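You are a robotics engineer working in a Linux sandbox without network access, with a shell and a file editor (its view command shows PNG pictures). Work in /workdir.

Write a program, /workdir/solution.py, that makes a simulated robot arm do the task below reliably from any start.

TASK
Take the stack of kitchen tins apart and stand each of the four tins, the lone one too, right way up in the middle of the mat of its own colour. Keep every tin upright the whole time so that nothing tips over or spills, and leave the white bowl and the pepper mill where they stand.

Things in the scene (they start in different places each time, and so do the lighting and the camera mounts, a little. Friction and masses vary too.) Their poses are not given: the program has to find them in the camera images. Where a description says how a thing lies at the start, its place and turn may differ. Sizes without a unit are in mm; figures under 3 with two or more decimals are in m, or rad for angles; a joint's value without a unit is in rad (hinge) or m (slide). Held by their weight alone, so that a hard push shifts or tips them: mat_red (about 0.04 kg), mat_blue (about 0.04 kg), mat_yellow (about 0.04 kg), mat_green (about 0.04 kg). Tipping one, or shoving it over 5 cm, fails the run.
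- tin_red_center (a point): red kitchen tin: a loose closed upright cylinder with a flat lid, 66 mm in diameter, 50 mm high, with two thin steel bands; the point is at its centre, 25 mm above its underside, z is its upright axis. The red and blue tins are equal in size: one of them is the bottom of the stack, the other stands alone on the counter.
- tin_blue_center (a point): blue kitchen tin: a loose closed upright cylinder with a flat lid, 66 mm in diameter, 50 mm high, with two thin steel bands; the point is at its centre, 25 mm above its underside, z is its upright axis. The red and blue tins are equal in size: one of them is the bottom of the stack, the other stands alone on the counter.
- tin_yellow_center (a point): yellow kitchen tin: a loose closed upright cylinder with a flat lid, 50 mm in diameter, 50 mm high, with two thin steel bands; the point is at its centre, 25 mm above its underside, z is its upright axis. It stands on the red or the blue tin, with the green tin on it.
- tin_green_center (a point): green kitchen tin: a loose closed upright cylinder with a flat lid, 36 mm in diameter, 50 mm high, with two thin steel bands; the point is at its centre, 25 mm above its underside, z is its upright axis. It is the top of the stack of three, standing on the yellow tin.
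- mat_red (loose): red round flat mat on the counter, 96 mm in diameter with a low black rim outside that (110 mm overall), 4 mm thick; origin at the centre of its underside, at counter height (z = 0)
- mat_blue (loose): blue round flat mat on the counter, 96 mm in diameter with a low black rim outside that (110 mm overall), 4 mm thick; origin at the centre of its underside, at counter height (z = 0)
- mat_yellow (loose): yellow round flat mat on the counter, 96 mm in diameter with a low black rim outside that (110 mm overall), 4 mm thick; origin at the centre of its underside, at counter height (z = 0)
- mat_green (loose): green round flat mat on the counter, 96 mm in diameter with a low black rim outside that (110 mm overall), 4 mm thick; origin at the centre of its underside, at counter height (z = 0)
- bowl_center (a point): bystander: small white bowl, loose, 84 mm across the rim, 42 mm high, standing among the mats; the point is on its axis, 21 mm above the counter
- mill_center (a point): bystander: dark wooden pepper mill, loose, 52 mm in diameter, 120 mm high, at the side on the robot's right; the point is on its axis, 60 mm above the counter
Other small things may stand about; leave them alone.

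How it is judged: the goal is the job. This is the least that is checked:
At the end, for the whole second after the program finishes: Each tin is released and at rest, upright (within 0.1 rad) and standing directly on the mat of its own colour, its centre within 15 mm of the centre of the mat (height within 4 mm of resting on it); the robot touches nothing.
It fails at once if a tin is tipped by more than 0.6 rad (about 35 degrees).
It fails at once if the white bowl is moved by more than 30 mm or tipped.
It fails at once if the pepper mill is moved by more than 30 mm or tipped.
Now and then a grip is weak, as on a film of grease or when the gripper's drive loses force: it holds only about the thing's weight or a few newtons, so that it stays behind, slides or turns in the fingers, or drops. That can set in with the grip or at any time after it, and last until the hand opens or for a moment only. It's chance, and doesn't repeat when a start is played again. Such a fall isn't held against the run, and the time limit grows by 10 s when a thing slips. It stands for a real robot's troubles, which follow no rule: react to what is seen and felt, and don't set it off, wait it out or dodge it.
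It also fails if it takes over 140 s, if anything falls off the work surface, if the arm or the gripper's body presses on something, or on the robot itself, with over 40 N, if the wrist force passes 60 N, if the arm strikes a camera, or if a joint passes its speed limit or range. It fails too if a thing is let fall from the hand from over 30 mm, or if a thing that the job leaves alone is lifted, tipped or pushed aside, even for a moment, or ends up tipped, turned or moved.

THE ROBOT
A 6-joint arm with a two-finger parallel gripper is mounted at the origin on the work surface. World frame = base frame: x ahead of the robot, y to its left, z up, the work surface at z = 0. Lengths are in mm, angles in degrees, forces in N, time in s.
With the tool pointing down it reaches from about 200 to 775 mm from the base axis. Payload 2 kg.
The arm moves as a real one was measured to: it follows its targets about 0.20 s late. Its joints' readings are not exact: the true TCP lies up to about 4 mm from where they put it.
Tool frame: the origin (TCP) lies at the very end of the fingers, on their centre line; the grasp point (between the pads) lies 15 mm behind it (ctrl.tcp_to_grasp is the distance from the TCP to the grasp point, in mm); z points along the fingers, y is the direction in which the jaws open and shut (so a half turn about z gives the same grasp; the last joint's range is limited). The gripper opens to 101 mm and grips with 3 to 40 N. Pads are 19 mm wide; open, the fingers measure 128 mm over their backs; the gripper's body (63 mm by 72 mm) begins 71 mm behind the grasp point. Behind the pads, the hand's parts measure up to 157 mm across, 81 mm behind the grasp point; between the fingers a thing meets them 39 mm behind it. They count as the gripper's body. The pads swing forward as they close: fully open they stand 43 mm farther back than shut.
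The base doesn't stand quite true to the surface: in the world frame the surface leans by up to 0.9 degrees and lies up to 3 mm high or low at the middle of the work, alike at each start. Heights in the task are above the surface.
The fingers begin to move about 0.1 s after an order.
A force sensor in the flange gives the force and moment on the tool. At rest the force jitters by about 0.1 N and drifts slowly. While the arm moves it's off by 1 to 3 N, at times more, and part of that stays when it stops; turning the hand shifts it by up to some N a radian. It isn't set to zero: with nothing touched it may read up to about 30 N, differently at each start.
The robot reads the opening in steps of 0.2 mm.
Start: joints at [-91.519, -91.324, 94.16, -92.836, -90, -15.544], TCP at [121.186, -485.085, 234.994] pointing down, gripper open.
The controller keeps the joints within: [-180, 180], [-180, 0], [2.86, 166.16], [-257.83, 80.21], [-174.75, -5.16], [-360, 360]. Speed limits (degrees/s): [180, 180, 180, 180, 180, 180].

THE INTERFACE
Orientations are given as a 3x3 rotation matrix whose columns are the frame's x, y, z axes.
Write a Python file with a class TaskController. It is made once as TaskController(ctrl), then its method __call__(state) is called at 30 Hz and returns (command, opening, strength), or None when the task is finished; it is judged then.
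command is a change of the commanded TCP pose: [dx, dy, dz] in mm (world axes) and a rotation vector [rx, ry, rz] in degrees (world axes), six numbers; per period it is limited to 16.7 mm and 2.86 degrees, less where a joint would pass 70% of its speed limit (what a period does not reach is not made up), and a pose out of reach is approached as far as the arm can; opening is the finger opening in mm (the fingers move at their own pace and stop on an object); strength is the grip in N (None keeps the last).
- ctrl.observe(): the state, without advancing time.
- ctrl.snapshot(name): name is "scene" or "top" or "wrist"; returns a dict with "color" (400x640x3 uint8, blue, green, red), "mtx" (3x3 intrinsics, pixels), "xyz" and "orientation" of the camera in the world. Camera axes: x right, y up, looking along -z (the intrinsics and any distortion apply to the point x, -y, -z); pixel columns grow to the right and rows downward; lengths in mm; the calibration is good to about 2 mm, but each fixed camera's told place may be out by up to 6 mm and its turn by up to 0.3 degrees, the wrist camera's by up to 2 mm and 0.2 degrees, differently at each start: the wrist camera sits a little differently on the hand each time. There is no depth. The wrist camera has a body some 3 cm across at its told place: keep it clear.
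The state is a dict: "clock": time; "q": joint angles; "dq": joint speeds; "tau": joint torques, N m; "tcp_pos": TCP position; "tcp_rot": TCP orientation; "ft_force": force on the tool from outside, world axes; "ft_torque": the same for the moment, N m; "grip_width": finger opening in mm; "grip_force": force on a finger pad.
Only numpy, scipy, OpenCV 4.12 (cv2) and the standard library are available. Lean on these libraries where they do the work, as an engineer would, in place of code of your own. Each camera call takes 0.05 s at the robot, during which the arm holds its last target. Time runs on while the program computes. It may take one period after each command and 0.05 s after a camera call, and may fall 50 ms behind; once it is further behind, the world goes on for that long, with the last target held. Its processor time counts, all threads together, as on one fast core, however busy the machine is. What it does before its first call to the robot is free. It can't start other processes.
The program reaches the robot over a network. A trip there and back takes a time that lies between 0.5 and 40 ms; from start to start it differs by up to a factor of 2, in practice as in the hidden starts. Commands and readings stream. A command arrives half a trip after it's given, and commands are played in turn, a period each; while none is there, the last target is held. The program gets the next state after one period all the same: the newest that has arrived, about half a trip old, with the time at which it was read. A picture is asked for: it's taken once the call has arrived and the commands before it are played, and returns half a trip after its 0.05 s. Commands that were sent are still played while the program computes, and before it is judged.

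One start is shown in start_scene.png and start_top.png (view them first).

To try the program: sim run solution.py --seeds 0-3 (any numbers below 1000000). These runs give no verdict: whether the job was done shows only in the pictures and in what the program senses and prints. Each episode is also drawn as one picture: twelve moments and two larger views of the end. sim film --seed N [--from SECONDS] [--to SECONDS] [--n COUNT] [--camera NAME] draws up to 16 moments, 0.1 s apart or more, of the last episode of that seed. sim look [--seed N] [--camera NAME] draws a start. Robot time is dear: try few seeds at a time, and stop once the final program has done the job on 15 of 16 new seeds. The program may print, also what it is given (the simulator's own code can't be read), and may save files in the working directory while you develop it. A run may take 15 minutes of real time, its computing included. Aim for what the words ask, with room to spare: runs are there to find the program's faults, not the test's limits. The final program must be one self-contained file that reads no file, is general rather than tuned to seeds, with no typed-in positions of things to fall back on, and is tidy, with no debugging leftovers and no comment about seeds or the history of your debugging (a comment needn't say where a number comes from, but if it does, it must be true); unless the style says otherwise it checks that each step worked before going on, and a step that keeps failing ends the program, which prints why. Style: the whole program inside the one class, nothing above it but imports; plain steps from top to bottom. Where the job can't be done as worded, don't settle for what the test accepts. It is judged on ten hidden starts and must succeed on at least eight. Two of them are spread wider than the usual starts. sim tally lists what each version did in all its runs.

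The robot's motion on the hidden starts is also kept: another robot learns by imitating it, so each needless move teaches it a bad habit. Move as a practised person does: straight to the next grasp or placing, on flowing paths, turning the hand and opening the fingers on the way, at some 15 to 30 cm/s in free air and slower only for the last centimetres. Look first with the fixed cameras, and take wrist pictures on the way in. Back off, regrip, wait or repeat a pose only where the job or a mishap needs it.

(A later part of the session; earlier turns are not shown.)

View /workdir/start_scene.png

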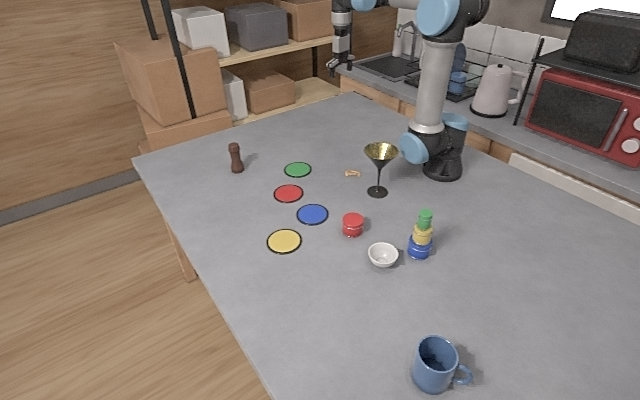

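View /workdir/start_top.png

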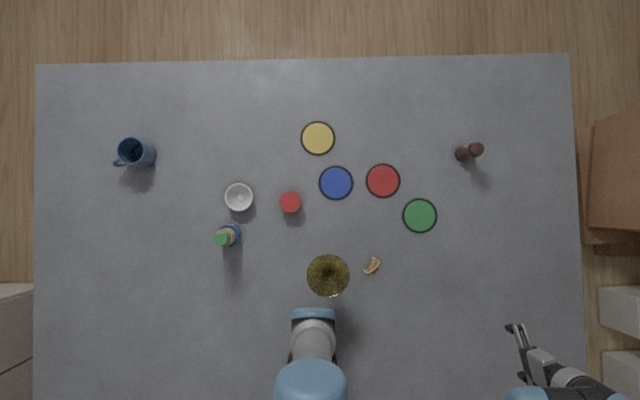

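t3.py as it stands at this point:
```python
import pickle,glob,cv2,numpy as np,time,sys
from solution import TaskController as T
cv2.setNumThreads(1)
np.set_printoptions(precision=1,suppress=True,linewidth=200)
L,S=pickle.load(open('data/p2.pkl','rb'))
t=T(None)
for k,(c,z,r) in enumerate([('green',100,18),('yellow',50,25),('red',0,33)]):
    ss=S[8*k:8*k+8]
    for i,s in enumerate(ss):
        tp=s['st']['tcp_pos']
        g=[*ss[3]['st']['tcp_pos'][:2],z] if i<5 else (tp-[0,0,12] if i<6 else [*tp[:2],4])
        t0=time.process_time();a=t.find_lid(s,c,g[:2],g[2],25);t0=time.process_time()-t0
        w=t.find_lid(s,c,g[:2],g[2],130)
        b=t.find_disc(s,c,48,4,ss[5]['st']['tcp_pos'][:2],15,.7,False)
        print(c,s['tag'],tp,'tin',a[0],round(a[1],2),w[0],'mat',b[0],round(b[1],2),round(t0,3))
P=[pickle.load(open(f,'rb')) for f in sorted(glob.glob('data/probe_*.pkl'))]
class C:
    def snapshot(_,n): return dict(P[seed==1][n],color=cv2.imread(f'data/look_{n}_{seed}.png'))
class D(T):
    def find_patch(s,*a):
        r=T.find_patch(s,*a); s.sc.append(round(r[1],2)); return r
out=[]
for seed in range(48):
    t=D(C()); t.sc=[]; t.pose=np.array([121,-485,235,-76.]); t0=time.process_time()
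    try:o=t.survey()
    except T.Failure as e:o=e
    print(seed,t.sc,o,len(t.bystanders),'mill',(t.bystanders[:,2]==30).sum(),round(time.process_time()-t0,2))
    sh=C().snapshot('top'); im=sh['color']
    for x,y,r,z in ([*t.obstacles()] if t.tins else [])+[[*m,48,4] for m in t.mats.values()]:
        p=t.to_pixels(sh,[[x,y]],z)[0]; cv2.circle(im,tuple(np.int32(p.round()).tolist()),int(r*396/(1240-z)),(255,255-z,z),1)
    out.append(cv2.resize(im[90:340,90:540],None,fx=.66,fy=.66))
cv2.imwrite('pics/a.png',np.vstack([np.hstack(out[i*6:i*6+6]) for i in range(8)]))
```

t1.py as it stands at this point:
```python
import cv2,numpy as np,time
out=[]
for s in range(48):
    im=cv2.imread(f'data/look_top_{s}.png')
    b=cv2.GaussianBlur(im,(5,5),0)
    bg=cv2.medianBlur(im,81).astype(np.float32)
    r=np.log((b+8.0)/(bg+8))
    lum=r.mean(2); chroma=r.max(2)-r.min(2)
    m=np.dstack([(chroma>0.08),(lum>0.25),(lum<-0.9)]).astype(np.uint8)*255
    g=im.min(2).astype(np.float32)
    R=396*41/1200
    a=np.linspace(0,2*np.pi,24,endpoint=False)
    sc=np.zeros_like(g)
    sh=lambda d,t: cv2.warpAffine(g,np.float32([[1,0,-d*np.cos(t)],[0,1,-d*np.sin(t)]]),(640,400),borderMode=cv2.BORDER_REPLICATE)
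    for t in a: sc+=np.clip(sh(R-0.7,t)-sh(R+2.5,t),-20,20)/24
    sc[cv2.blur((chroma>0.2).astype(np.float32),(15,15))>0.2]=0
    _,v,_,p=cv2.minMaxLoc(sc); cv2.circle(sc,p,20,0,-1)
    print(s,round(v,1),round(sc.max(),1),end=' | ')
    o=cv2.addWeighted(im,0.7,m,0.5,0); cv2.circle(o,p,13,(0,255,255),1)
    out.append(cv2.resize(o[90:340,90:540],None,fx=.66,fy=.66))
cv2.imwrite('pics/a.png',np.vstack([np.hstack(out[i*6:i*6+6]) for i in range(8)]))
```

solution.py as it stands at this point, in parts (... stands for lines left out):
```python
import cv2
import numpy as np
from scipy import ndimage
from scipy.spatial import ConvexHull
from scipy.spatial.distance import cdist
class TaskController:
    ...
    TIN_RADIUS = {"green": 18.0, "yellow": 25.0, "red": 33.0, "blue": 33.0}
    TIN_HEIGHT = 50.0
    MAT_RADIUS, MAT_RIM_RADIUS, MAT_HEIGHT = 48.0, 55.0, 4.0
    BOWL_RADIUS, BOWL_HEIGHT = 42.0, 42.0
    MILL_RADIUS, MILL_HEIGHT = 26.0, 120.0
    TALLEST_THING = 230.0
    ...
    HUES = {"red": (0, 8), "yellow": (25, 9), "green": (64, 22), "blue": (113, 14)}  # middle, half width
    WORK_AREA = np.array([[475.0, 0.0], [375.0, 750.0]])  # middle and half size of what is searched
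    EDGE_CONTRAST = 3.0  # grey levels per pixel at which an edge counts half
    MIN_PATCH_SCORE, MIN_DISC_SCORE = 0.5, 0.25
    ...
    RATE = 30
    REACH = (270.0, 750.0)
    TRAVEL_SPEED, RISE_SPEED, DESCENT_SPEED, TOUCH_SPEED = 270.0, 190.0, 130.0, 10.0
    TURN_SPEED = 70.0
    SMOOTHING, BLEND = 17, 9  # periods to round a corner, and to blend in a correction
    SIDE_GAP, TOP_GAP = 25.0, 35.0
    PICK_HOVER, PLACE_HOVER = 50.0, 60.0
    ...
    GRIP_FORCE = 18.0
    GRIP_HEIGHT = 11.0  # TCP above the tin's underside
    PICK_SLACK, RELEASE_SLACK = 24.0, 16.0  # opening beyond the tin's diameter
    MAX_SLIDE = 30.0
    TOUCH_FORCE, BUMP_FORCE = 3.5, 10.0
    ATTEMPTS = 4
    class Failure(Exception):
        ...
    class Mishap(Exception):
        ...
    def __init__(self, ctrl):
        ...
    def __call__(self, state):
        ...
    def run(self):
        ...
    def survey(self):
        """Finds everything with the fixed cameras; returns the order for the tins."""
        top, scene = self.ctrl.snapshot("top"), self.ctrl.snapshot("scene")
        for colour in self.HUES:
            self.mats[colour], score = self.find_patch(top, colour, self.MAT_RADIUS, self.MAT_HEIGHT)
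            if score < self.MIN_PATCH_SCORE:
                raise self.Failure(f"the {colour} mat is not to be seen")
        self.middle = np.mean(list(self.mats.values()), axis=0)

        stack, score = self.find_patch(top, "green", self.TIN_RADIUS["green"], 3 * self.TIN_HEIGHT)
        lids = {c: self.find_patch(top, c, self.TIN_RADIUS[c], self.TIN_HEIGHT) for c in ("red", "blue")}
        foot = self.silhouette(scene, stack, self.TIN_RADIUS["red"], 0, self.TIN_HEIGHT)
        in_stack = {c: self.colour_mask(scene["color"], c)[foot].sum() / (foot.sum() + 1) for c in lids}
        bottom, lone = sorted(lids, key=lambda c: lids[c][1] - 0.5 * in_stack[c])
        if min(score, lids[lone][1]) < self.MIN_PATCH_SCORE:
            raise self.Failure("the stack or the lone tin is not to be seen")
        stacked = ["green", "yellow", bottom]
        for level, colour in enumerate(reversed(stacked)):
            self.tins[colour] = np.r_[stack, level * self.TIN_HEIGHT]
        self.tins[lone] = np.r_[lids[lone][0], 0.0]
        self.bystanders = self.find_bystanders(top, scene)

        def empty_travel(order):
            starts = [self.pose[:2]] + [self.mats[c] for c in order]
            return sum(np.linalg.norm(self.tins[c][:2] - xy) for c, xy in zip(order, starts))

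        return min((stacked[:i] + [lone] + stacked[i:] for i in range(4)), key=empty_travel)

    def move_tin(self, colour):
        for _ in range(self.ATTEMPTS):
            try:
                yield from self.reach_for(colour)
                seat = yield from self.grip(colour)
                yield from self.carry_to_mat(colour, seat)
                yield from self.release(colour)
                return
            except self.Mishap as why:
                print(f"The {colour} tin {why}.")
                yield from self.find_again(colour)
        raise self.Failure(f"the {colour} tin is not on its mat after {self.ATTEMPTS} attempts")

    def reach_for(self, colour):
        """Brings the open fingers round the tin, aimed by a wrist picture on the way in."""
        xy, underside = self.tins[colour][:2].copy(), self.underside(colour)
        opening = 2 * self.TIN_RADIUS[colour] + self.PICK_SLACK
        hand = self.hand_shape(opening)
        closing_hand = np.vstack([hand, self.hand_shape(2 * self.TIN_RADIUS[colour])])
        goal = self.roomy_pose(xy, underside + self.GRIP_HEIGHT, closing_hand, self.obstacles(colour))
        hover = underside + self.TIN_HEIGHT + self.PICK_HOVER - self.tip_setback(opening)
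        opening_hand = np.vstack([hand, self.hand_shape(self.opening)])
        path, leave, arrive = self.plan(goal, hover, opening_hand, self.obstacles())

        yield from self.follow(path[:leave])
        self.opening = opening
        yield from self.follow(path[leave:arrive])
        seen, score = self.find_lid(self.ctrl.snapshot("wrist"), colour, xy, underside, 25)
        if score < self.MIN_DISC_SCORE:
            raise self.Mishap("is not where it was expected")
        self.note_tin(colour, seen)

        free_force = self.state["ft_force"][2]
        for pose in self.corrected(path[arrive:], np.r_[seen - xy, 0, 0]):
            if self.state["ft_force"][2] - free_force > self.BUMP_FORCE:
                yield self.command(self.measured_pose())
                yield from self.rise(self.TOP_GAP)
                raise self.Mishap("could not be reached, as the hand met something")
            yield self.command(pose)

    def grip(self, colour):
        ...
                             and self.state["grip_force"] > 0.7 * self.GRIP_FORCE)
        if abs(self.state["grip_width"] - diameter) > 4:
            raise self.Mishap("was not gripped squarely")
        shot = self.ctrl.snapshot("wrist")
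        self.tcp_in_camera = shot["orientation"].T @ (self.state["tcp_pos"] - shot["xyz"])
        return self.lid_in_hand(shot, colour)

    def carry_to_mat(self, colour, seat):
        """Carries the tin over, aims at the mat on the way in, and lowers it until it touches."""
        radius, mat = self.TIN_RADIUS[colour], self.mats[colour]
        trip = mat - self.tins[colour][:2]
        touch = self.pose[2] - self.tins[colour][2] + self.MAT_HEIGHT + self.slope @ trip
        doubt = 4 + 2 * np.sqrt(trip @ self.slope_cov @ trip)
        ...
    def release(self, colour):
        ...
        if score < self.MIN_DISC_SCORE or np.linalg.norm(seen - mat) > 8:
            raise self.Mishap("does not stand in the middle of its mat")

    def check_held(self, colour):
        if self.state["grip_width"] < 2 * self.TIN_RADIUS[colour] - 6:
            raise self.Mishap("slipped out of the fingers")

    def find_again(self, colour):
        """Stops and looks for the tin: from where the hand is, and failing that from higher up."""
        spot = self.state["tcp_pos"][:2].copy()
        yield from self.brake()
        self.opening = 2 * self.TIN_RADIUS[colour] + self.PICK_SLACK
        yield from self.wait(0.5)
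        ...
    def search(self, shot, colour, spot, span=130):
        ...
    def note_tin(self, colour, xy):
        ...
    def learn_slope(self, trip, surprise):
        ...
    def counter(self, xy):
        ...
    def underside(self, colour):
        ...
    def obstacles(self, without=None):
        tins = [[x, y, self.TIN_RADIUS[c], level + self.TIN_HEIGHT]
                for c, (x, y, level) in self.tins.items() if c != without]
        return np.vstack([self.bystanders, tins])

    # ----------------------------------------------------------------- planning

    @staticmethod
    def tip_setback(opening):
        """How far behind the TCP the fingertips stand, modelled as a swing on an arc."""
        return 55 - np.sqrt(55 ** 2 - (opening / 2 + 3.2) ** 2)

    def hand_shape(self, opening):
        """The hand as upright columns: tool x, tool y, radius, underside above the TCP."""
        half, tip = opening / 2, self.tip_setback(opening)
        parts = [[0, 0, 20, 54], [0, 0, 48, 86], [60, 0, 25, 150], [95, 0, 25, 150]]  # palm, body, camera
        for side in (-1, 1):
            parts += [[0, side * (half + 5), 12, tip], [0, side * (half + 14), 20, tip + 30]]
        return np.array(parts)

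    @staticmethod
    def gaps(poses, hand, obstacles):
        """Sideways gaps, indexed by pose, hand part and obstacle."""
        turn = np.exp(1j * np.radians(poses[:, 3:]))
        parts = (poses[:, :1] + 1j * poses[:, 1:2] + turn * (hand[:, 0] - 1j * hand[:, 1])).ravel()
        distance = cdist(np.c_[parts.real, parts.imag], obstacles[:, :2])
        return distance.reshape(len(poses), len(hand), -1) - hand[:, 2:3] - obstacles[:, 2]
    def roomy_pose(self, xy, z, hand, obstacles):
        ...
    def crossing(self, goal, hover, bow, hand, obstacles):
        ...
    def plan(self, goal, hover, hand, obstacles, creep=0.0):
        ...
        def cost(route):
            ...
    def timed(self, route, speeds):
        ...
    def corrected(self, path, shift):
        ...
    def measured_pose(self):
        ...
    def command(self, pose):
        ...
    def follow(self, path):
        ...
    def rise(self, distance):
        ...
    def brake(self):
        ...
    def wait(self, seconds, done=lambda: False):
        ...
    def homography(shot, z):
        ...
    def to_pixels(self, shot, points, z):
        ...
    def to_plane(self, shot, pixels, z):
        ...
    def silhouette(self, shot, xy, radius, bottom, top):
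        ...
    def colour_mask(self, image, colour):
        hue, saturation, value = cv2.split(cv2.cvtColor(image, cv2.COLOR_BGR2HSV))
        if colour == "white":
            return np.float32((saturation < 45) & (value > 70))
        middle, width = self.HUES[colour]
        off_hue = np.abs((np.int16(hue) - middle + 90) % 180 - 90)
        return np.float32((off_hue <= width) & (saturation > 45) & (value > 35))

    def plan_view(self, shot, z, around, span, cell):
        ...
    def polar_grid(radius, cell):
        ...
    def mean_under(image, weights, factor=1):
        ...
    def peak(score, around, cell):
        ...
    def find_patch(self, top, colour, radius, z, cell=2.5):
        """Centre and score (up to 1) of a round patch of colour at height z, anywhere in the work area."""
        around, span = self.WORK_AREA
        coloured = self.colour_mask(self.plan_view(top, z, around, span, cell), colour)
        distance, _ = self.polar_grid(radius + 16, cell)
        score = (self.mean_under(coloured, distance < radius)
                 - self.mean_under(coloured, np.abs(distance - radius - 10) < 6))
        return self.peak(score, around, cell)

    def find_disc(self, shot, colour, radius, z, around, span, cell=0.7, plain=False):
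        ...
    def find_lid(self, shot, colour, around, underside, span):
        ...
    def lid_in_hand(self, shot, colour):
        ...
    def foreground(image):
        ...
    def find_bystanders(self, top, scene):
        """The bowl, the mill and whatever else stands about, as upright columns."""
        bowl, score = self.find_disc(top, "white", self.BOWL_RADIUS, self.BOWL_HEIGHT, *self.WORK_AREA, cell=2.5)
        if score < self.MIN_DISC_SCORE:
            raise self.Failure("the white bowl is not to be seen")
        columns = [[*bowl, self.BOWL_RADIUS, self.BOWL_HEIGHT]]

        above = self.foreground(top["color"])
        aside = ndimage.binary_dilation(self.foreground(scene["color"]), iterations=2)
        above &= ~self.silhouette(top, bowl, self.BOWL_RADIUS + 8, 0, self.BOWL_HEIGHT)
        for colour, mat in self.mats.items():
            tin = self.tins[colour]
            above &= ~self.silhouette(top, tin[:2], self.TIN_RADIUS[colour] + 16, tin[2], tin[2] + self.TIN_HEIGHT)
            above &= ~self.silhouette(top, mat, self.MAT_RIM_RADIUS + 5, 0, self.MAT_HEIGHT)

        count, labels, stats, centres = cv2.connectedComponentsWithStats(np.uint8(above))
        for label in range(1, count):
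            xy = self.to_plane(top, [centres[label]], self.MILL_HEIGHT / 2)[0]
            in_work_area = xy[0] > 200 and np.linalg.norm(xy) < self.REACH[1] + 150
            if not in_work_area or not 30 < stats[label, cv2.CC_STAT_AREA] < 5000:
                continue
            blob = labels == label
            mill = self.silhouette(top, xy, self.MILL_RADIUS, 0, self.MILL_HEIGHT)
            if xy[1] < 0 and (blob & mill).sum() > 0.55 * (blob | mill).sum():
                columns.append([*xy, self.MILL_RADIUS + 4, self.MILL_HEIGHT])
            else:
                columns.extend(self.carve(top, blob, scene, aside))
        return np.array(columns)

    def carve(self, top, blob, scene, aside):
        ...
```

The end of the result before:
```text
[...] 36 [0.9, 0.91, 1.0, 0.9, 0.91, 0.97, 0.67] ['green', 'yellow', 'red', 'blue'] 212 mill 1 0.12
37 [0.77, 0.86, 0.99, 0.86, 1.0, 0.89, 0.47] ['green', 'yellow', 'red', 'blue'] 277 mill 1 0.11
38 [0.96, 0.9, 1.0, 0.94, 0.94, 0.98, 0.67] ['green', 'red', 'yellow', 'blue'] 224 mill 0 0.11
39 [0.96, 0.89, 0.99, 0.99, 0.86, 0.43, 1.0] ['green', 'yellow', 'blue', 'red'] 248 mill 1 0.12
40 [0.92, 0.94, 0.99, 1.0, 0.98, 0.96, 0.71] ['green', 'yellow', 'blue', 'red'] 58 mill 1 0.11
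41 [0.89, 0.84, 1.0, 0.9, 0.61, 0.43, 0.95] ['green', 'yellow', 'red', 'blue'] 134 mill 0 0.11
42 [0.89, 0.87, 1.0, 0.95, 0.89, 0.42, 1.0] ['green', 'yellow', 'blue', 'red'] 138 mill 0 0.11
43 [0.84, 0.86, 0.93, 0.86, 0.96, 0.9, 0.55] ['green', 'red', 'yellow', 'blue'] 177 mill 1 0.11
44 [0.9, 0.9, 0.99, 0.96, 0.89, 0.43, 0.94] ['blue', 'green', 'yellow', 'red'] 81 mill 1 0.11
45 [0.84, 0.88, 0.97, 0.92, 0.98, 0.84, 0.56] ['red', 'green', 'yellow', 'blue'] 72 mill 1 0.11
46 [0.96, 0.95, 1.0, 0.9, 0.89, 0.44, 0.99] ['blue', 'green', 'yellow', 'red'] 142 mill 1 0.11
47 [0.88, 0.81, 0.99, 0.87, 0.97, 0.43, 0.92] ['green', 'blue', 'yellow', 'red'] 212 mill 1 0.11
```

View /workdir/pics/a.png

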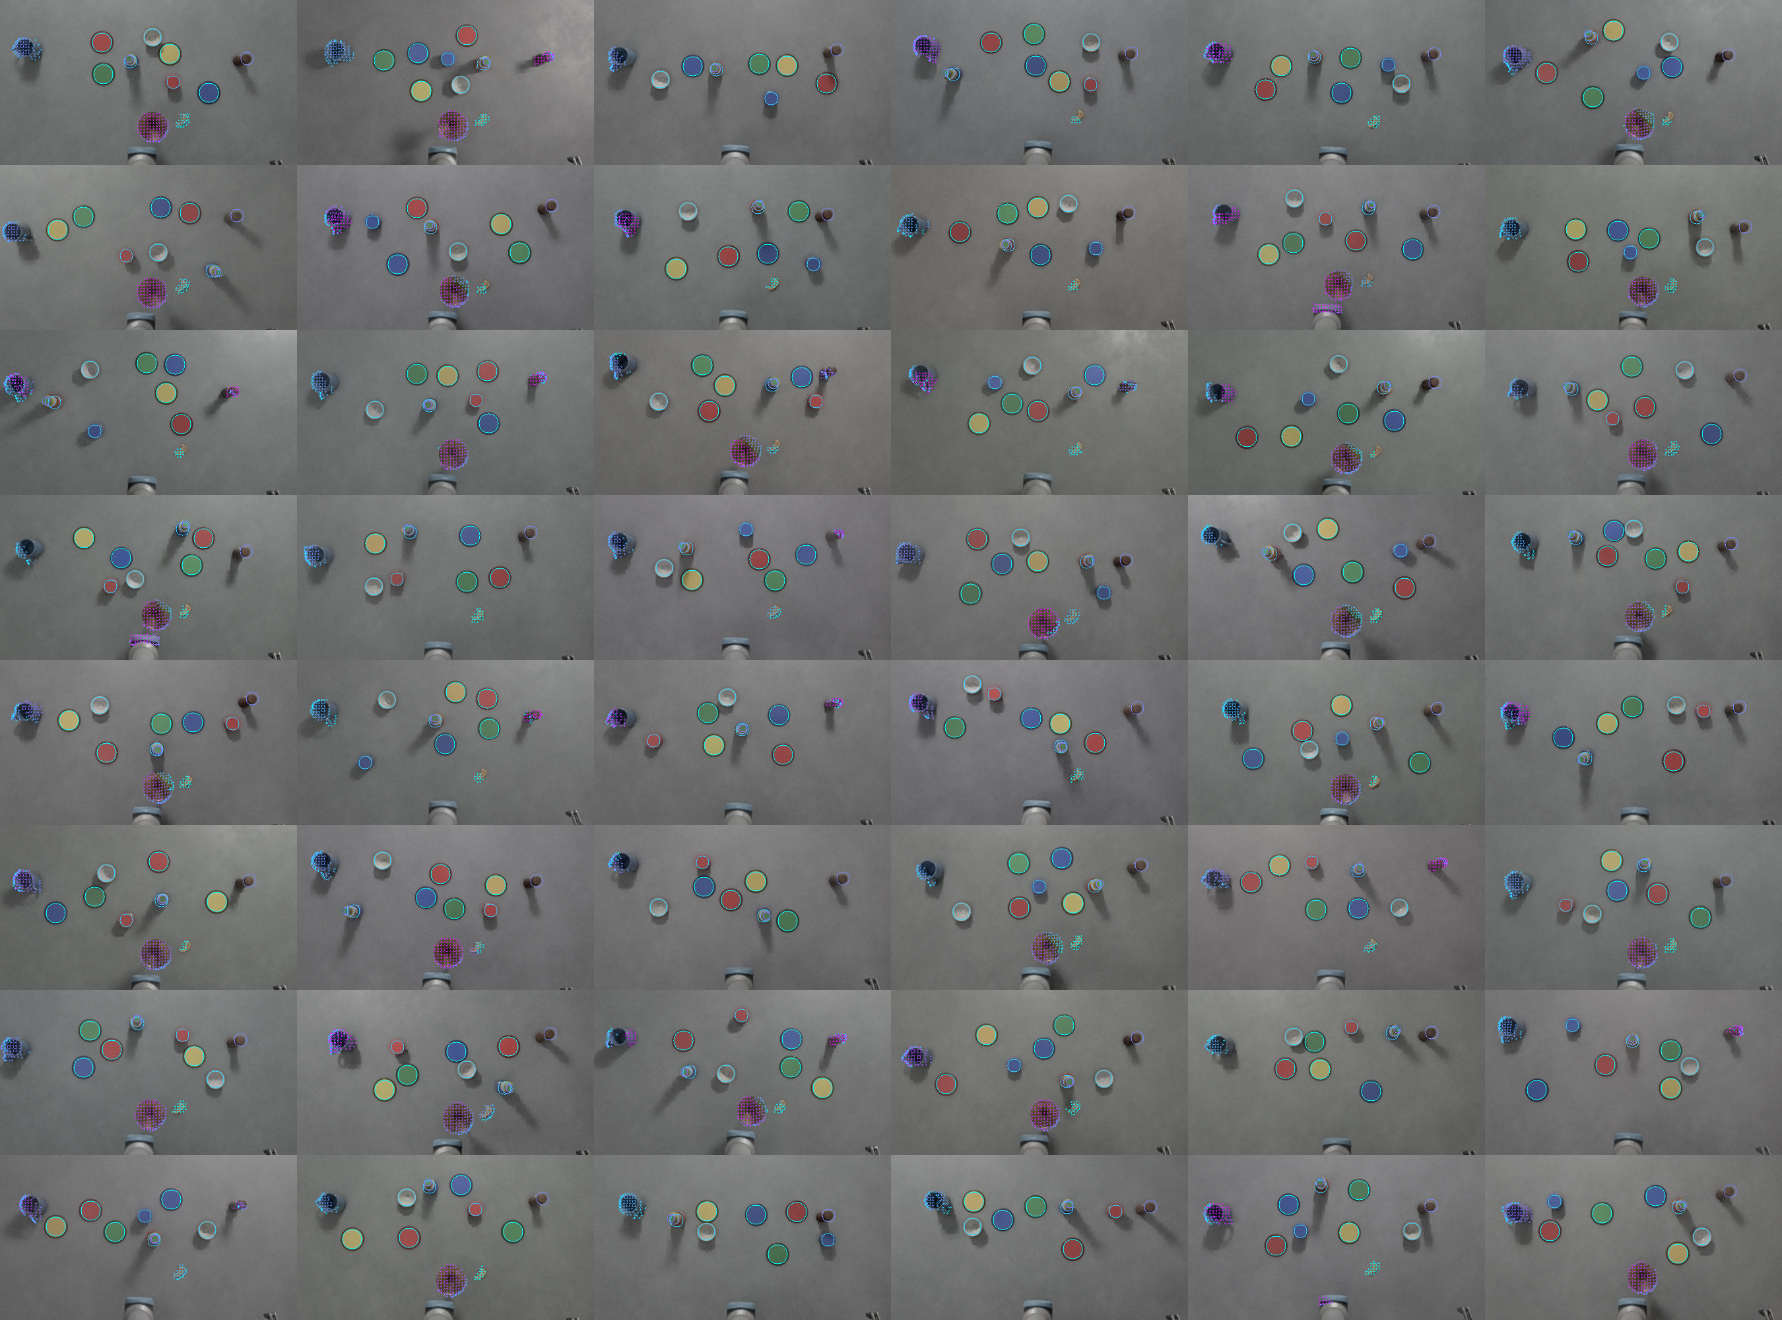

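```bash
cd /workdir; cat > ed.py <<'E'
s=open('solution.py').read()
def rep(a,b):
    global s
    assert s.count(a)==1,(s.count(a),a); s=s.replace(a,b)
def between(a,b,new):
    global s
    i=s.index(a); j=s.index(b,i); s=s[:i]+new+s[j:]
def save(): open('solution.py','w').write(s)
E
python3 - <<'E'
exec(open('ed.py').read())
s=s.replace('self.ctrl.snapshot(','self.look(')
rep('''    @staticmethod
    def homography''','''    def look(self, camera):
        """A snapshot, white-balanced on its greyish parts, which are mostly the counter."""
        shot = self.ctrl.snapshot(camera)
        sample = shot["color"][::8, ::8].reshape(-1, 3)
        saturation = np.ptp(sample, axis=1) / (sample.max(axis=1) + 1.0)
        grey = sample[saturation <= saturation.min() + 0.15].mean(axis=0) + 1
        return dict(shot, color=cv2.transform(shot["color"], np.diag(grey.mean() / grey)))

    @staticmethod
    def homography''')
rep('''        coloured = self.colour_mask(self.plan_view(top, z, around, span, cell), colour)
''','''        view = self.plan_view(top, z, around, span, cell)
        value = cv2.cvtColor(view, cv2.COLOR_BGR2HSV)[..., 2]
        coloured = self.colour_mask(view, colour) * np.float32(np.minimum(value / (0.8 * value.mean()), 1))
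''')
rep('(saturation > 45) & (value > 35)','(saturation > 38) & (value > 35)')
rep('> 0.55 * (blob','> 0.45 * (blob')
save()
s=open('t3.py').read()
s=s.replace("out=[]","""    def peak(s,score,around,cell):
        r=T.peak(score,around,cell); c=score.copy(); cv2.circle(c,cv2.minMaxLoc(c)[3],20,0,-1); s.s2.append(round(float(c.max()),2)); return r
out=[];M=[]""").replace("t.sc=[];","t.sc=[]; t.s2=[];").replace("    print(seed,t.sc,o,","    k=5+int(t.sc[6]>t.sc[5]); M.append(t.sc[:5]+[t.sc[k]]+t.s2[:5]+[t.s2[k],t.sc[11-k],t.s2[7],(t.bystanders[:,2]==30).sum()])\n    if 0:print(seed,t.sc,o,")
s+="np.set_printoptions(precision=2);print(np.min(M,0));print(np.max(M,0));print(np.mean(M,0))\n"
open('t3.py','w').write(s)
E
OPENBLAS_NUM_THREADS=1 python3 t3.py | tail -3
cat > hook.py <<'E'

import pickle, time, os
Base = TaskController
class TaskController(Base):
    def __init__(s, ctrl):
        s.log=[]; s.shots=[]; s.tag=''; s.notes=[]; np.set_printoptions(precision=1,suppress=True,linewidth=200)
        s.file='runs/%d.pkl'%len(os.listdir('runs')); s.f=open(s.file,'wb',buffering=0)
        Base.__init__(s, ctrl)
    def put(s,k,v): pickle.dump((k,v),s.f)
    def __call__(s, st):
        r=Base.__call__(s, st); s.put('s',dict(st,cmd=s.pose.copy(),w=s.opening,tag=s.tag))
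        if r is None:
            s.tag='end'; s.look('top'); s.look('scene'); s.look('wrist'); s.put('end',(s.mats,s.slope,s.middle,s.bystanders))
        return r
    def look(s,c):
        r=Base.look(s,c); s.put('p',dict(r,cam=c,tag=s.tag,st=s.state)); return r
    def find_disc(s,shot,colour,radius,z,around,span,*a,**k):
        r=Base.find_disc(s,shot,colour,radius,z,around,span,*a,**k)
        s.put('d',(s.state['clock'],s.tag,radius,r[0]-around,r[1])); return r
def wrap(n):
    def f(s,c,*a):
        s.tag=n+' '+c
        return (yield from getattr(Base,n)(s,c,*a))
    setattr(TaskController,n,f)
for n in ('reach_for','grip','carry_to_mat','release','find_again'): wrap(n)
E
cat > dev.sh <<'E'
#!/bin/bash
# dev.sh first last
cd /workdir; rm -rf runs; mkdir -p runs logs; cat solution.py hook.py > dev.py; sim run dev.py --seeds $1-$2
E
sed -i "s|s.file='runs/%d.pkl'%len(os.listdir('runs'))|s.file='runs/%d_%s.pkl'%(time.time()*1000,os.urandom(3).hex())|" hook.py
cat >> dev.sh <<'E'
python3 - $1 $2 <<'P'
import sys,glob,pickle,subprocess,cv2,os,numpy as np
refs={}
for s in range(int(sys.argv[1]),int(sys.argv[2])+1):
    p=f'data/look_top_{s}.png'
    if not os.path.exists(p): os.rename(subprocess.check_output(['sim','look','--seed',str(s),'--camera','top'],text=True).split()[1],p)
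    refs[s]=cv2.imread(p)
f=lambda im: np.ptp(im[90:300,90:540].astype(int),axis=2)>30
for r in glob.glob('runs/*.pkl'):
    im=pickle.load(open(r,'rb'))[1]['color']
    os.rename(r,'logs/%d.pkl'%min(refs,key=lambda s:(f(refs[s])^f(im)).sum()))
P
E
chmod +x dev.sh
cat > an.py <<'E'
import pickle,sys,itertools,numpy as np
np.set_printoptions(precision=1,suppress=True,linewidth=220)
def load(s):
    D={'s':[],'p':[],'d':[],'end':[]}; f=open(f'logs/{s}.pkl','rb')
    try:
        while 1: k,v=pickle.load(f); D[k].append(v)
    except EOFError: return D
if __name__=='__main__':
  for s in sys.argv[1:]:
    D=load(s); print('== seed',s,[(e[1]*1000,e[3][:,3].max()) for e in D['end']])
    for t,g in itertools.groupby(D['s'],lambda l:l['tag']):
        g=list(g); F=np.array([l['ft_force'][2] for l in g])-D['s'][0]['ft_force'][2]
        print(f"{g[0]['clock']:5.1f} {t:20s}",g[-1]['cmd'],'zmax %.0f'%max(l['cmd'][2] for l in g),'F %.0f'%F.max(),'gf %.0f'%g[-1]['grip_force'],*[f"r{d[2]:.0f} {d[3]} {d[4]:.2f}" for d in D['d'] if d[1]==t and g[0]['clock']<=d[0]<=g[-1]['clock']+.2])
E
./dev.sh 0 2; python3 an.py 0 1 2
```

```text
[0.75 0.78 0.91 0.79 0.73 0.76 0.13 0.12 0.13 0.37 0.4  0.41 0.41 0.32 0.  ]
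[0.96 0.96 1.   0.97 1.   0.99 0.75 0.34 0.25 0.73 0.43 0.72 0.7  0.65 2.  ]
[0.87 0.86 0.98 0.9  0.93 0.91 0.44 0.25 0.19 0.57 0.41 0.5  0.49 0.48 1.71]
seed 0: ran (26.74 s, 0.09 s of it while the program computed)
  peaks (forces smoothed over 0.04 s; joint_speed as a share of its limit): {'wrist_N': 13.45, 'joint_speed': 0.21}
  printed:
    Done: every tin stands on its mat.
seed 1: ran (28.46 s, 0.09 s of it while the program computed)
  peaks (forces smoothed over 0.04 s; joint_speed as a share of its limit): {'wrist_N': 20.49, 'joint_speed': 0.22}
  printed:
    Done: every tin stands on its mat.
seed 2: ran (34.86 s, 0.08 s of it while the program computed)
  peaks (forces smoothed over 0.04 s; joint_speed as a share of its limit): {'wrist_N': 14.8, 'joint_speed': 0.23}
  printed:
    The blue tin slipped out of the fingers.
    The blue tin slipped out of the fingers.
    Done: every tin stands on its mat.
seed 0 drawn, picture: /workdir/pics/film_6_0.png
seed 1 drawn, picture: /workdir/pics/film_6_1.png
seed 2 drawn, picture: /workdir/pics/film_6_2.png
3 run
== seed 0 [(array([ 9.6, -9. ]), np.float64(210.0))]
  0.0 reach_for red        [ 467.  -140.1   11.   -76. ] zmax 235 F 1 gf 0 r33 [-5.   2.7] 0.78
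  3.2 grip red             [ 467.  -140.1   11.   -76. ] zmax 11 F 2 gf 2 r33 [-0.  -1.7] 0.62
  3.5 carry_to_mat red     [655.5 190.4  12.9 -76. ] zmax 158 F 8 gf 22 r48 [-3.7  0.1] 0.42 r33 [ 0.2 -1.9] 0.59
  7.7 release red          [655.5 190.4  15.2 -76. ] zmax 15 F 8 gf 0 r33 [-0.2 -1.6] 0.68
  7.8 reach_for green      [563.9  51.2 111.  -76. ] zmax 182 F 1 gf 0 r18 [ 1.  -1.5] 0.65
 10.2 grip green           [563.9  51.2 111.  -76. ] zmax 111 F 0 gf 0 r18 [-0.8  1.3] 0.41
 10.6 carry_to_mat green   [505.4 181.7  11.2 -76. ] zmax 144 F 4 gf 17 r48 [-3.3 -1.3] 0.46 r18 [-1.   0.9] 0.48
 13.2 release green        [505.4 181.7  13.8 -76. ] zmax 14 F 15 gf 0 r18 [-0.8  0.6] 0.45
 13.4 reach_for yellow     [564.1  48.1  60.7 -76. ] zmax 127 F 1 gf 0 r25 [ 1.2 -4.5] 0.89
 15.6 grip yellow          [564.1  48.1  60.7 -76. ] zmax 61 F 0 gf 0 r25 [-0.5 -0.1] 0.57
 15.9 carry_to_mat yellow  [ 602.1 -130.8   15.4  -83.5] zmax 95 F 4 gf 18 r48 [0.5 1.2] 0.82 r25 [-0.8  0.1] 0.58
 18.2 release yellow       [ 602.1 -130.8   18.   -83.5] zmax 18 F 11 gf 0 r25 [-0.9  0.5] 0.57
 18.4 reach_for blue       [561.2  48.2  10.5 -83.5] zmax 75 F 1 gf 0 r33 [-1.7 -4.5] 0.83
 20.5 grip blue            [561.2  48.2  10.5 -83.5] zmax 11 F 1 gf 0 r33 [-0.3 -1. ] 0.58
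 20.8 carry_to_mat blue    [ 419.2 -313.9   15.   -83.5] zmax 73 F 7 gf 21 r48 [ 1.9 -1. ] 0.73 r33 [-0.5 -0.6] 0.55
 24.0 release blue         [ 419.2 -313.9  102.6  -83.5] zmax 103 F 14 gf 0 r33 [-1.1 -0.4] 0.60
== seed 1 [(array([11.9, -8.7]), np.float64(200.0))]
  0.0 reach_for green      [ 554.3 -198.4  111.   -76. ] zmax 235 F 2 gf 0 r18 [ 5.  -5.4] 0.40
  3.4 grip green           [ 554.3 -198.4  111.   -76. ] zmax 111 F 1 gf 1 r18 [ 0.7 -0.6] 0.66
  3.7 carry_to_mat green   [582.1 271.2   9.1 -76. ] zmax 145 F 3 gf 17 r48 [-2.4  0.2] 0.41 r18 [ 0.7 -0.5] 0.59
  8.3 release green        [582.1 271.2  11.6 -76. ] zmax 12 F 11 gf 0 r18 [ 1.3 -2.3] 0.63
  8.5 reach_for blue       [583.  -36.5  12.  -76. ] zmax 80 F 2 gf 0 r33 [ 2.  -0.5] 0.85
 11.2 grip blue            [583.  -36.5  12.  -76. ] zmax 12 F 1 gf 1 r33 [ 1.2 -1. ] 0.75
 11.5 carry_to_mat blue    [615.2 106.5  13.4 -76. ] zmax 69 F 6 gf 22 r48 [-1.6  0.8] 0.23 r33 [ 1.3 -1.1] 0.72
 13.7 release blue         [615.2 106.5  15.9 -76. ] zmax 16 F 13 gf 0 r33 [ 0.9 -0.1] 0.74
 13.9 reach_for yellow     [ 560.5 -199.    63.2  -76. ] zmax 128 F 1 gf 0 r25 [ 6.2 -0.6] 0.89
 16.6 grip yellow          [ 560.5 -199.    63.2  -76. ] zmax 63 F 1 gf 0 r25 [0.9 0.4] 0.80
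 16.9 carry_to_mat yellow  [432.3  94.1  10.6 -76. ] zmax 96 F 5 gf 19 r48 [-2.4 -0.9] 0.49 r25 [1.  0.2] 0.75
 20.2 release yellow       [432.3  94.1  13.3 -76. ] zmax 13 F 23 gf 0 r25 [ 1.3 -0.7] 0.70
 20.4 reach_for red        [ 558.9 -197.2   13.4  -76. ] zmax 75 F 1 gf 0 r33 [4.6 1.2] 0.84
 23.1 grip red             [ 558.9 -197.2   13.4  -76. ] zmax 13 F 1 gf 0 r33 [ 1.4 -1.4] 0.77
 23.4 carry_to_mat red     [ 697.9 -128.4   17.   -76. ] zmax 72 F 6 gf 22 r48 [-0.   1.8] 0.43 r33 [ 1.3 -1.4] 0.74
 25.7 release red          [ 697.9 -128.4  104.5  -76. ] zmax 104 F 9 gf 0 r33 [ 0.8 -0.6] 0.78
== seed 2 [(array([ 12.6, -11.1]), np.float64(120.0))]
  0.0 reach_for blue       [ 393.1 -165.    11.   -76. ] zmax 235 F 2 gf 0 r33 [-6.3  3. ] 0.76
  3.0 grip blue            [ 393.1 -165.    11.   -76. ] zmax 11 F 0 gf 0 r33 [ 0.4 -1.8] 0.59
  3.3 carry_to_mat blue    [ 381.9 -115.7   64.8  -76. ] zmax 65 F 10 gf 0
  4.0 find_again blue      [378.8 -99.7  70.3 -76. ] zmax 70 F 1 gf 0 r33 [ -0.  -16.3] 0.86 r33 [-30.1  -0. ] 0.00 r33 [-23.4 -23.5] 0.00 r33 [-16.4 -16.5] 0.00
  4.7 reach_for blue       [ 389.  -168.5   11.   -76. ] zmax 71 F 1 gf 0 r33 [-0.9 -0.7] 0.83
  6.1 grip blue            [ 389.  -168.5   11.   -76. ] zmax 11 F 0 gf 0 r33 [-0.  -0.6] 0.55
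  6.4 carry_to_mat blue    [ 378.  -118.9   64.   -76. ] zmax 64 F 10 gf 0
  7.2 find_again blue      [ 375.  -102.8   69.3  -76. ] zmax 69 F 1 gf 0 r33 [ -1.5 -12.9] 0.84 r33 [-31.9 -31.8] 0.00 r33 [-23.4 -23.5] 0.00 r33 [-16.4 -16.5] 0.00
  7.8 reach_for blue       [ 383.4 -168.2   11.   -76. ] zmax 70 F 1 gf 0 r33 [-1.  -0.6] 0.83
  9.2 grip blue            [ 383.4 -168.2   11.   -76. ] zmax 11 F 1 gf 0 r33 [-0.  -0.7] 0.55
  9.6 carry_to_mat blue    [538.5 209.4  11.7 -76. ] zmax 137 F 10 gf 21 r48 [-3.7  0.6] 0.49 r33 [ 0.2 -1.4] 0.56
 13.9 release blue         [538.5 209.4  14.2 -76. ] zmax 14 F 13 gf 0 r33 [-0.  -0.3] 0.65
 14.1 reach_for green      [524.5  94.2 110.3 -76. ] zmax 179 F 1 gf 0 r18 [ 0.6 -1. ] 0.71
 16.3 grip green           [524.5  94.2 110.3 -76. ] zmax 110 F 1 gf 0 r18 [-0.3 -0.2] 0.40
 16.6 carry_to_mat green   [ 557.2 -110.7   14.9  -76. ] zmax 144 F 4 gf 17 r48 [-1.   0.3] 0.96 r18 [-0.3 -0. ] 0.52
 19.1 release green        [ 557.2 -110.7   17.8  -76. ] zmax 18 F 17 gf 0 r18 [-0.9  1.5] 0.56
 19.3 reach_for yellow     [520.3  97.9  58.9 -76. ] zmax 126 F 1 gf 0 r25 [-3.6  2.7] 0.80
 21.7 grip yellow          [520.3  97.9  58.9 -76. ] zmax 59 F 1 gf 0 r25 [ 0.  -2.2] 0.63
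 22.0 carry_to_mat yellow  [ 552.6 -246.1   15.3  -76. ] zmax 100 F 5 gf 18 r48 [-0.9  0.5] 0.85 r25 [-0.  -2.1] 0.59
 25.0 release yellow       [ 552.6 -246.1   18.   -76. ] zmax 18 F 11 gf 0 r25 [-0.3 -1.1] 0.60
 25.2 reach_for red        [523.4  96.    8.3 -76. ] zmax 75 F 1 gf 0 r33 [-0.5  0.8] 0.75
 27.9 grip red             [523.4  96.    8.3 -76. ] zmax 8 F 2 gf 0 r33 [-0.  -1.9] 0.64
 28.3 carry_to_mat red     [ 470.2 -439.9   15.9  -76. ] zmax 75 F 7 gf 22 r48 [1.4 0.4] 0.76 r33 [-0.2 -1. ] 0.61
 32.1 release red          [ 470.2 -439.9  103.6  -76. ] zmax 104 F 11 gf 0 r33 [-0.7 -0.5] 0.67
```

View /workdir/pics/film_6_2.png

```bash
cd /workdir; python3 -c "
from an import *
import cv2
D=load(2)
f0=D['s'][0]['ft_force']
for l in D['s']:
  if 3.15<l['clock']<4.1 or 9.4<l['clock']<10: print(round(l['clock'],2),l['tcp_pos'],l['ft_force']-f0,round(l['grip_width'],1),round(l['grip_force'],1))
ims=[p['color'] for s in (0,1,2) for p in load(s)['p'] if p['tag'].startswith('carry')]
cv2.imwrite('pics/a.png',np.vstack([np.hstack([i[:360,120:520] for i in ims[k*4:k*4+4]]) for k in range(3)]))
S=load(1)['s']; P=np.array([l['tcp_pos'] for l in S]); t=np.array([l['clock'] for l in S])
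print((np.linalg.norm(P[3:]-P[:-3],axis=1)/(t[3:]-t[:-3]))[:420:3].astype(int))
"
```

View /workdir/pics/a.png

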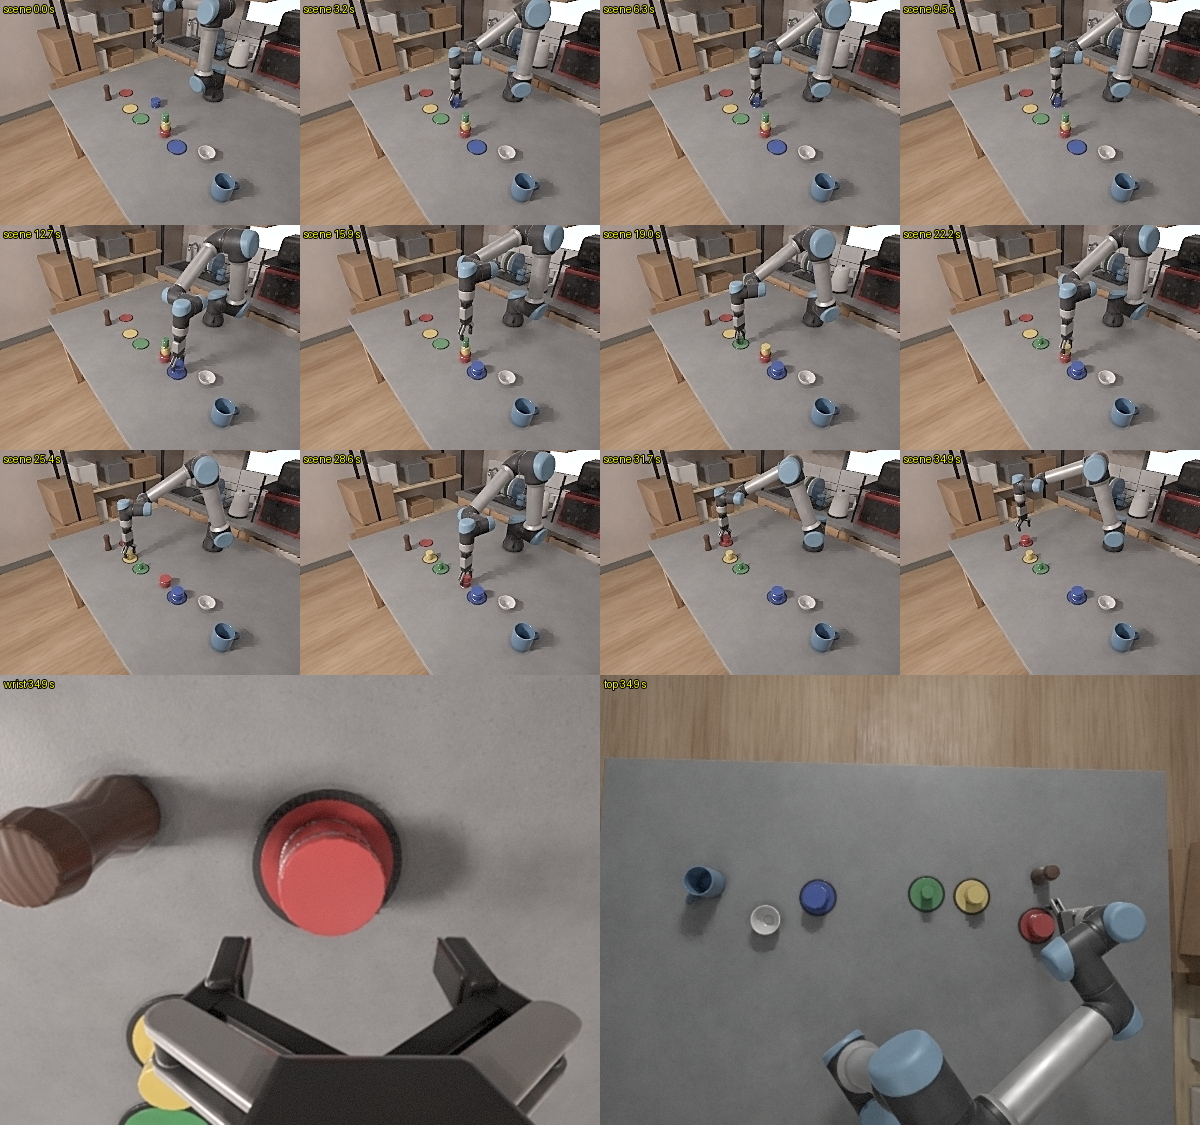

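```text
3.17 [ 393.1 -165.    11.6] [ 0.3 -0.5  0.5] 81.3 0.0
3.21 [ 393.1 -165.    11.4] [ 0.2 -0.7  0.4] 77.0 0.0
3.24 [ 393.1 -165.    11.3] [ 0.4 -0.7  0.2] 72.6 0.0
3.27 [ 393.1 -165.    11.2] [ 0.3 -0.7  0.1] 68.0 0.0
3.31 [ 393.2 -165.1   11.3] [ 0.6 -1.4 10.1] 65.5 17.4
3.41 [ 393.4 -165.2   11.4] [-1.   0.9  8.4] 65.5 18.3
3.44 [ 393.4 -165.2   11.4] [-1.1  0.7  8.8] 65.5 18.3
3.48 [ 393.4 -165.2   11.3] [ 0.6 -0.9  2.9] 65.5 20.3
3.51 [ 393.3 -165.1   11.2] [ 0.9 -1.2  1.8] 65.7 9.7
3.54 [ 393.3 -165.1   11.2] [ 0.8 -1.1  1.4] 65.7 8.1
3.58 [ 393.2 -165.1   11.2] [ 0.8 -0.8  0.7] 65.7 7.8
3.61 [ 393.2 -165.    11.4] [ 0.6 -1.   0.3] 65.7 7.5
3.64 [ 393.1 -165.    11.7] [ 0.5 -0.9  0.2] 65.7 7.3
3.67 [ 393.1 -165.    12.3] [ 0.3 -1.1 -0.5] 65.7 7.2
3.71 [ 393.  -164.9   13.2] [ 0.3 -0.5 -0.8] 65.7 7.0
3.74 [ 393.  -164.9   14.5] [ 0.1 -0.6 -1.1] 65.7 6.7
3.77 [ 393.  -164.8   16.3] [-0.3 -0.  -0.8] 65.7 6.3
3.81 [ 392.9 -164.5   18.5] [-0.4  0.2 -0.9] 65.7 7.1
3.84 [ 392.8 -164.1   21.2] [-0.4 -0.4 -0.7] 65.7 7.3
3.88 [ 392.6 -163.4   24.3] [ 0.1 -0.8 -0.8] 65.5 7.4
3.91 [ 392.3 -162.2   27.8] [ 0.1 -0.3 -0.5] 65.5 7.4
3.94 [ 391.9 -160.6   31.5] [ 1.1 -0.6 -1. ] 65.3 7.4
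3.98 [ 391.4 -158.3   35.4] [ 0.4 -0.1 -1. ] 64.7 7.3
4.01 [ 390.8 -155.3   39.3] [ 0.8 -0.8 -0.8] 60.7 0.0
4.04 [ 389.9 -151.5   43.2] [ 1.8 -1.8 -0.4] 55.1 0.0
4.08 [ 389. -147.   47.] [ 1.4 -1.6 -0.5] 51.4 0.0
9.41 [ 383.3 -167.9   11.9] [-0.2 -0.1  0.5] 85.3 0.0
9.44 [ 383.3 -167.9   11.6] [ 0.1 -0.4  0.6] 81.3 0.0
9.47 [ 383.3 -167.9   11.5] [-0.  -0.4  0.5] 77.0 0.0
9.51 [ 383.3 -167.9   11.4] [-0.1 -0.7  0.3] 72.6 0.0
9.54 [ 383.3 -167.9   11.3] [-0.2 -0.8  0.1] 68.0 0.0
9.57 [ 383.4 -168.    11.3] [ 0.3 -1.4  9.7] 65.5 17.6
9.68 [ 383.5 -168.1   11.4] [-1.9  1.3  8.1] 65.5 18.4
9.71 [ 383.5 -168.1   11.4] [-1.9  1.1  8.3] 65.5 18.4
9.74 [ 383.5 -168.1   11.4] [-1.8  1.1  8.4] 65.5 18.4
9.78 [ 383.5 -168.1   11.4] [-1.7  1.   7.9] 65.5 18.4
9.81 [ 383.5 -168.1   11.4] [-1.2  0.6  5.9] 65.5 18.4
9.84 [ 383.5 -168.1   11.5] [ 0.  -0.6  2.6] 65.5 19.5
9.88 [ 383.4 -168.    11.6] [-0.2 -0.4 -2. ] 65.3 21.3
9.91 [ 383.2 -167.9   11.8] [-0.2 -0.8 -2.4] 65.3 21.3
9.94 [ 383.1 -167.8   12.3] [-0.3 -0.7 -2.7] 65.3 21.3
9.97 [ 383.1 -167.8   13.2] [ 0.4 -1.2 -2.3] 65.3 21.3
[  0   2  16  59 124 190 235 256 264 267 268 269 269 269 269 269 269 269 269 269 268 259 206 118 107 116 123 121 107  78  45  21   8   2   0   0   8  38  75 109 151 201 238 256 264 267 269 269 269 269 269 269 269 269
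 269 263 222 132 105 106  98  73  45  26  16  12  10  10  10  10  10   9   9   9  10   9   9  10   9   4   3   3   2  11  40  87 130 148 148 170 214 246 260 266 268 269 269 267 253 190 104  98 111 114  98  68  37  16
   6   1   0   1  14  52  92 130 172 216 245 247 191 102  90 102 103  83  55  32  18  13   5   1   3   1   6  28  70 114 142 161]
```

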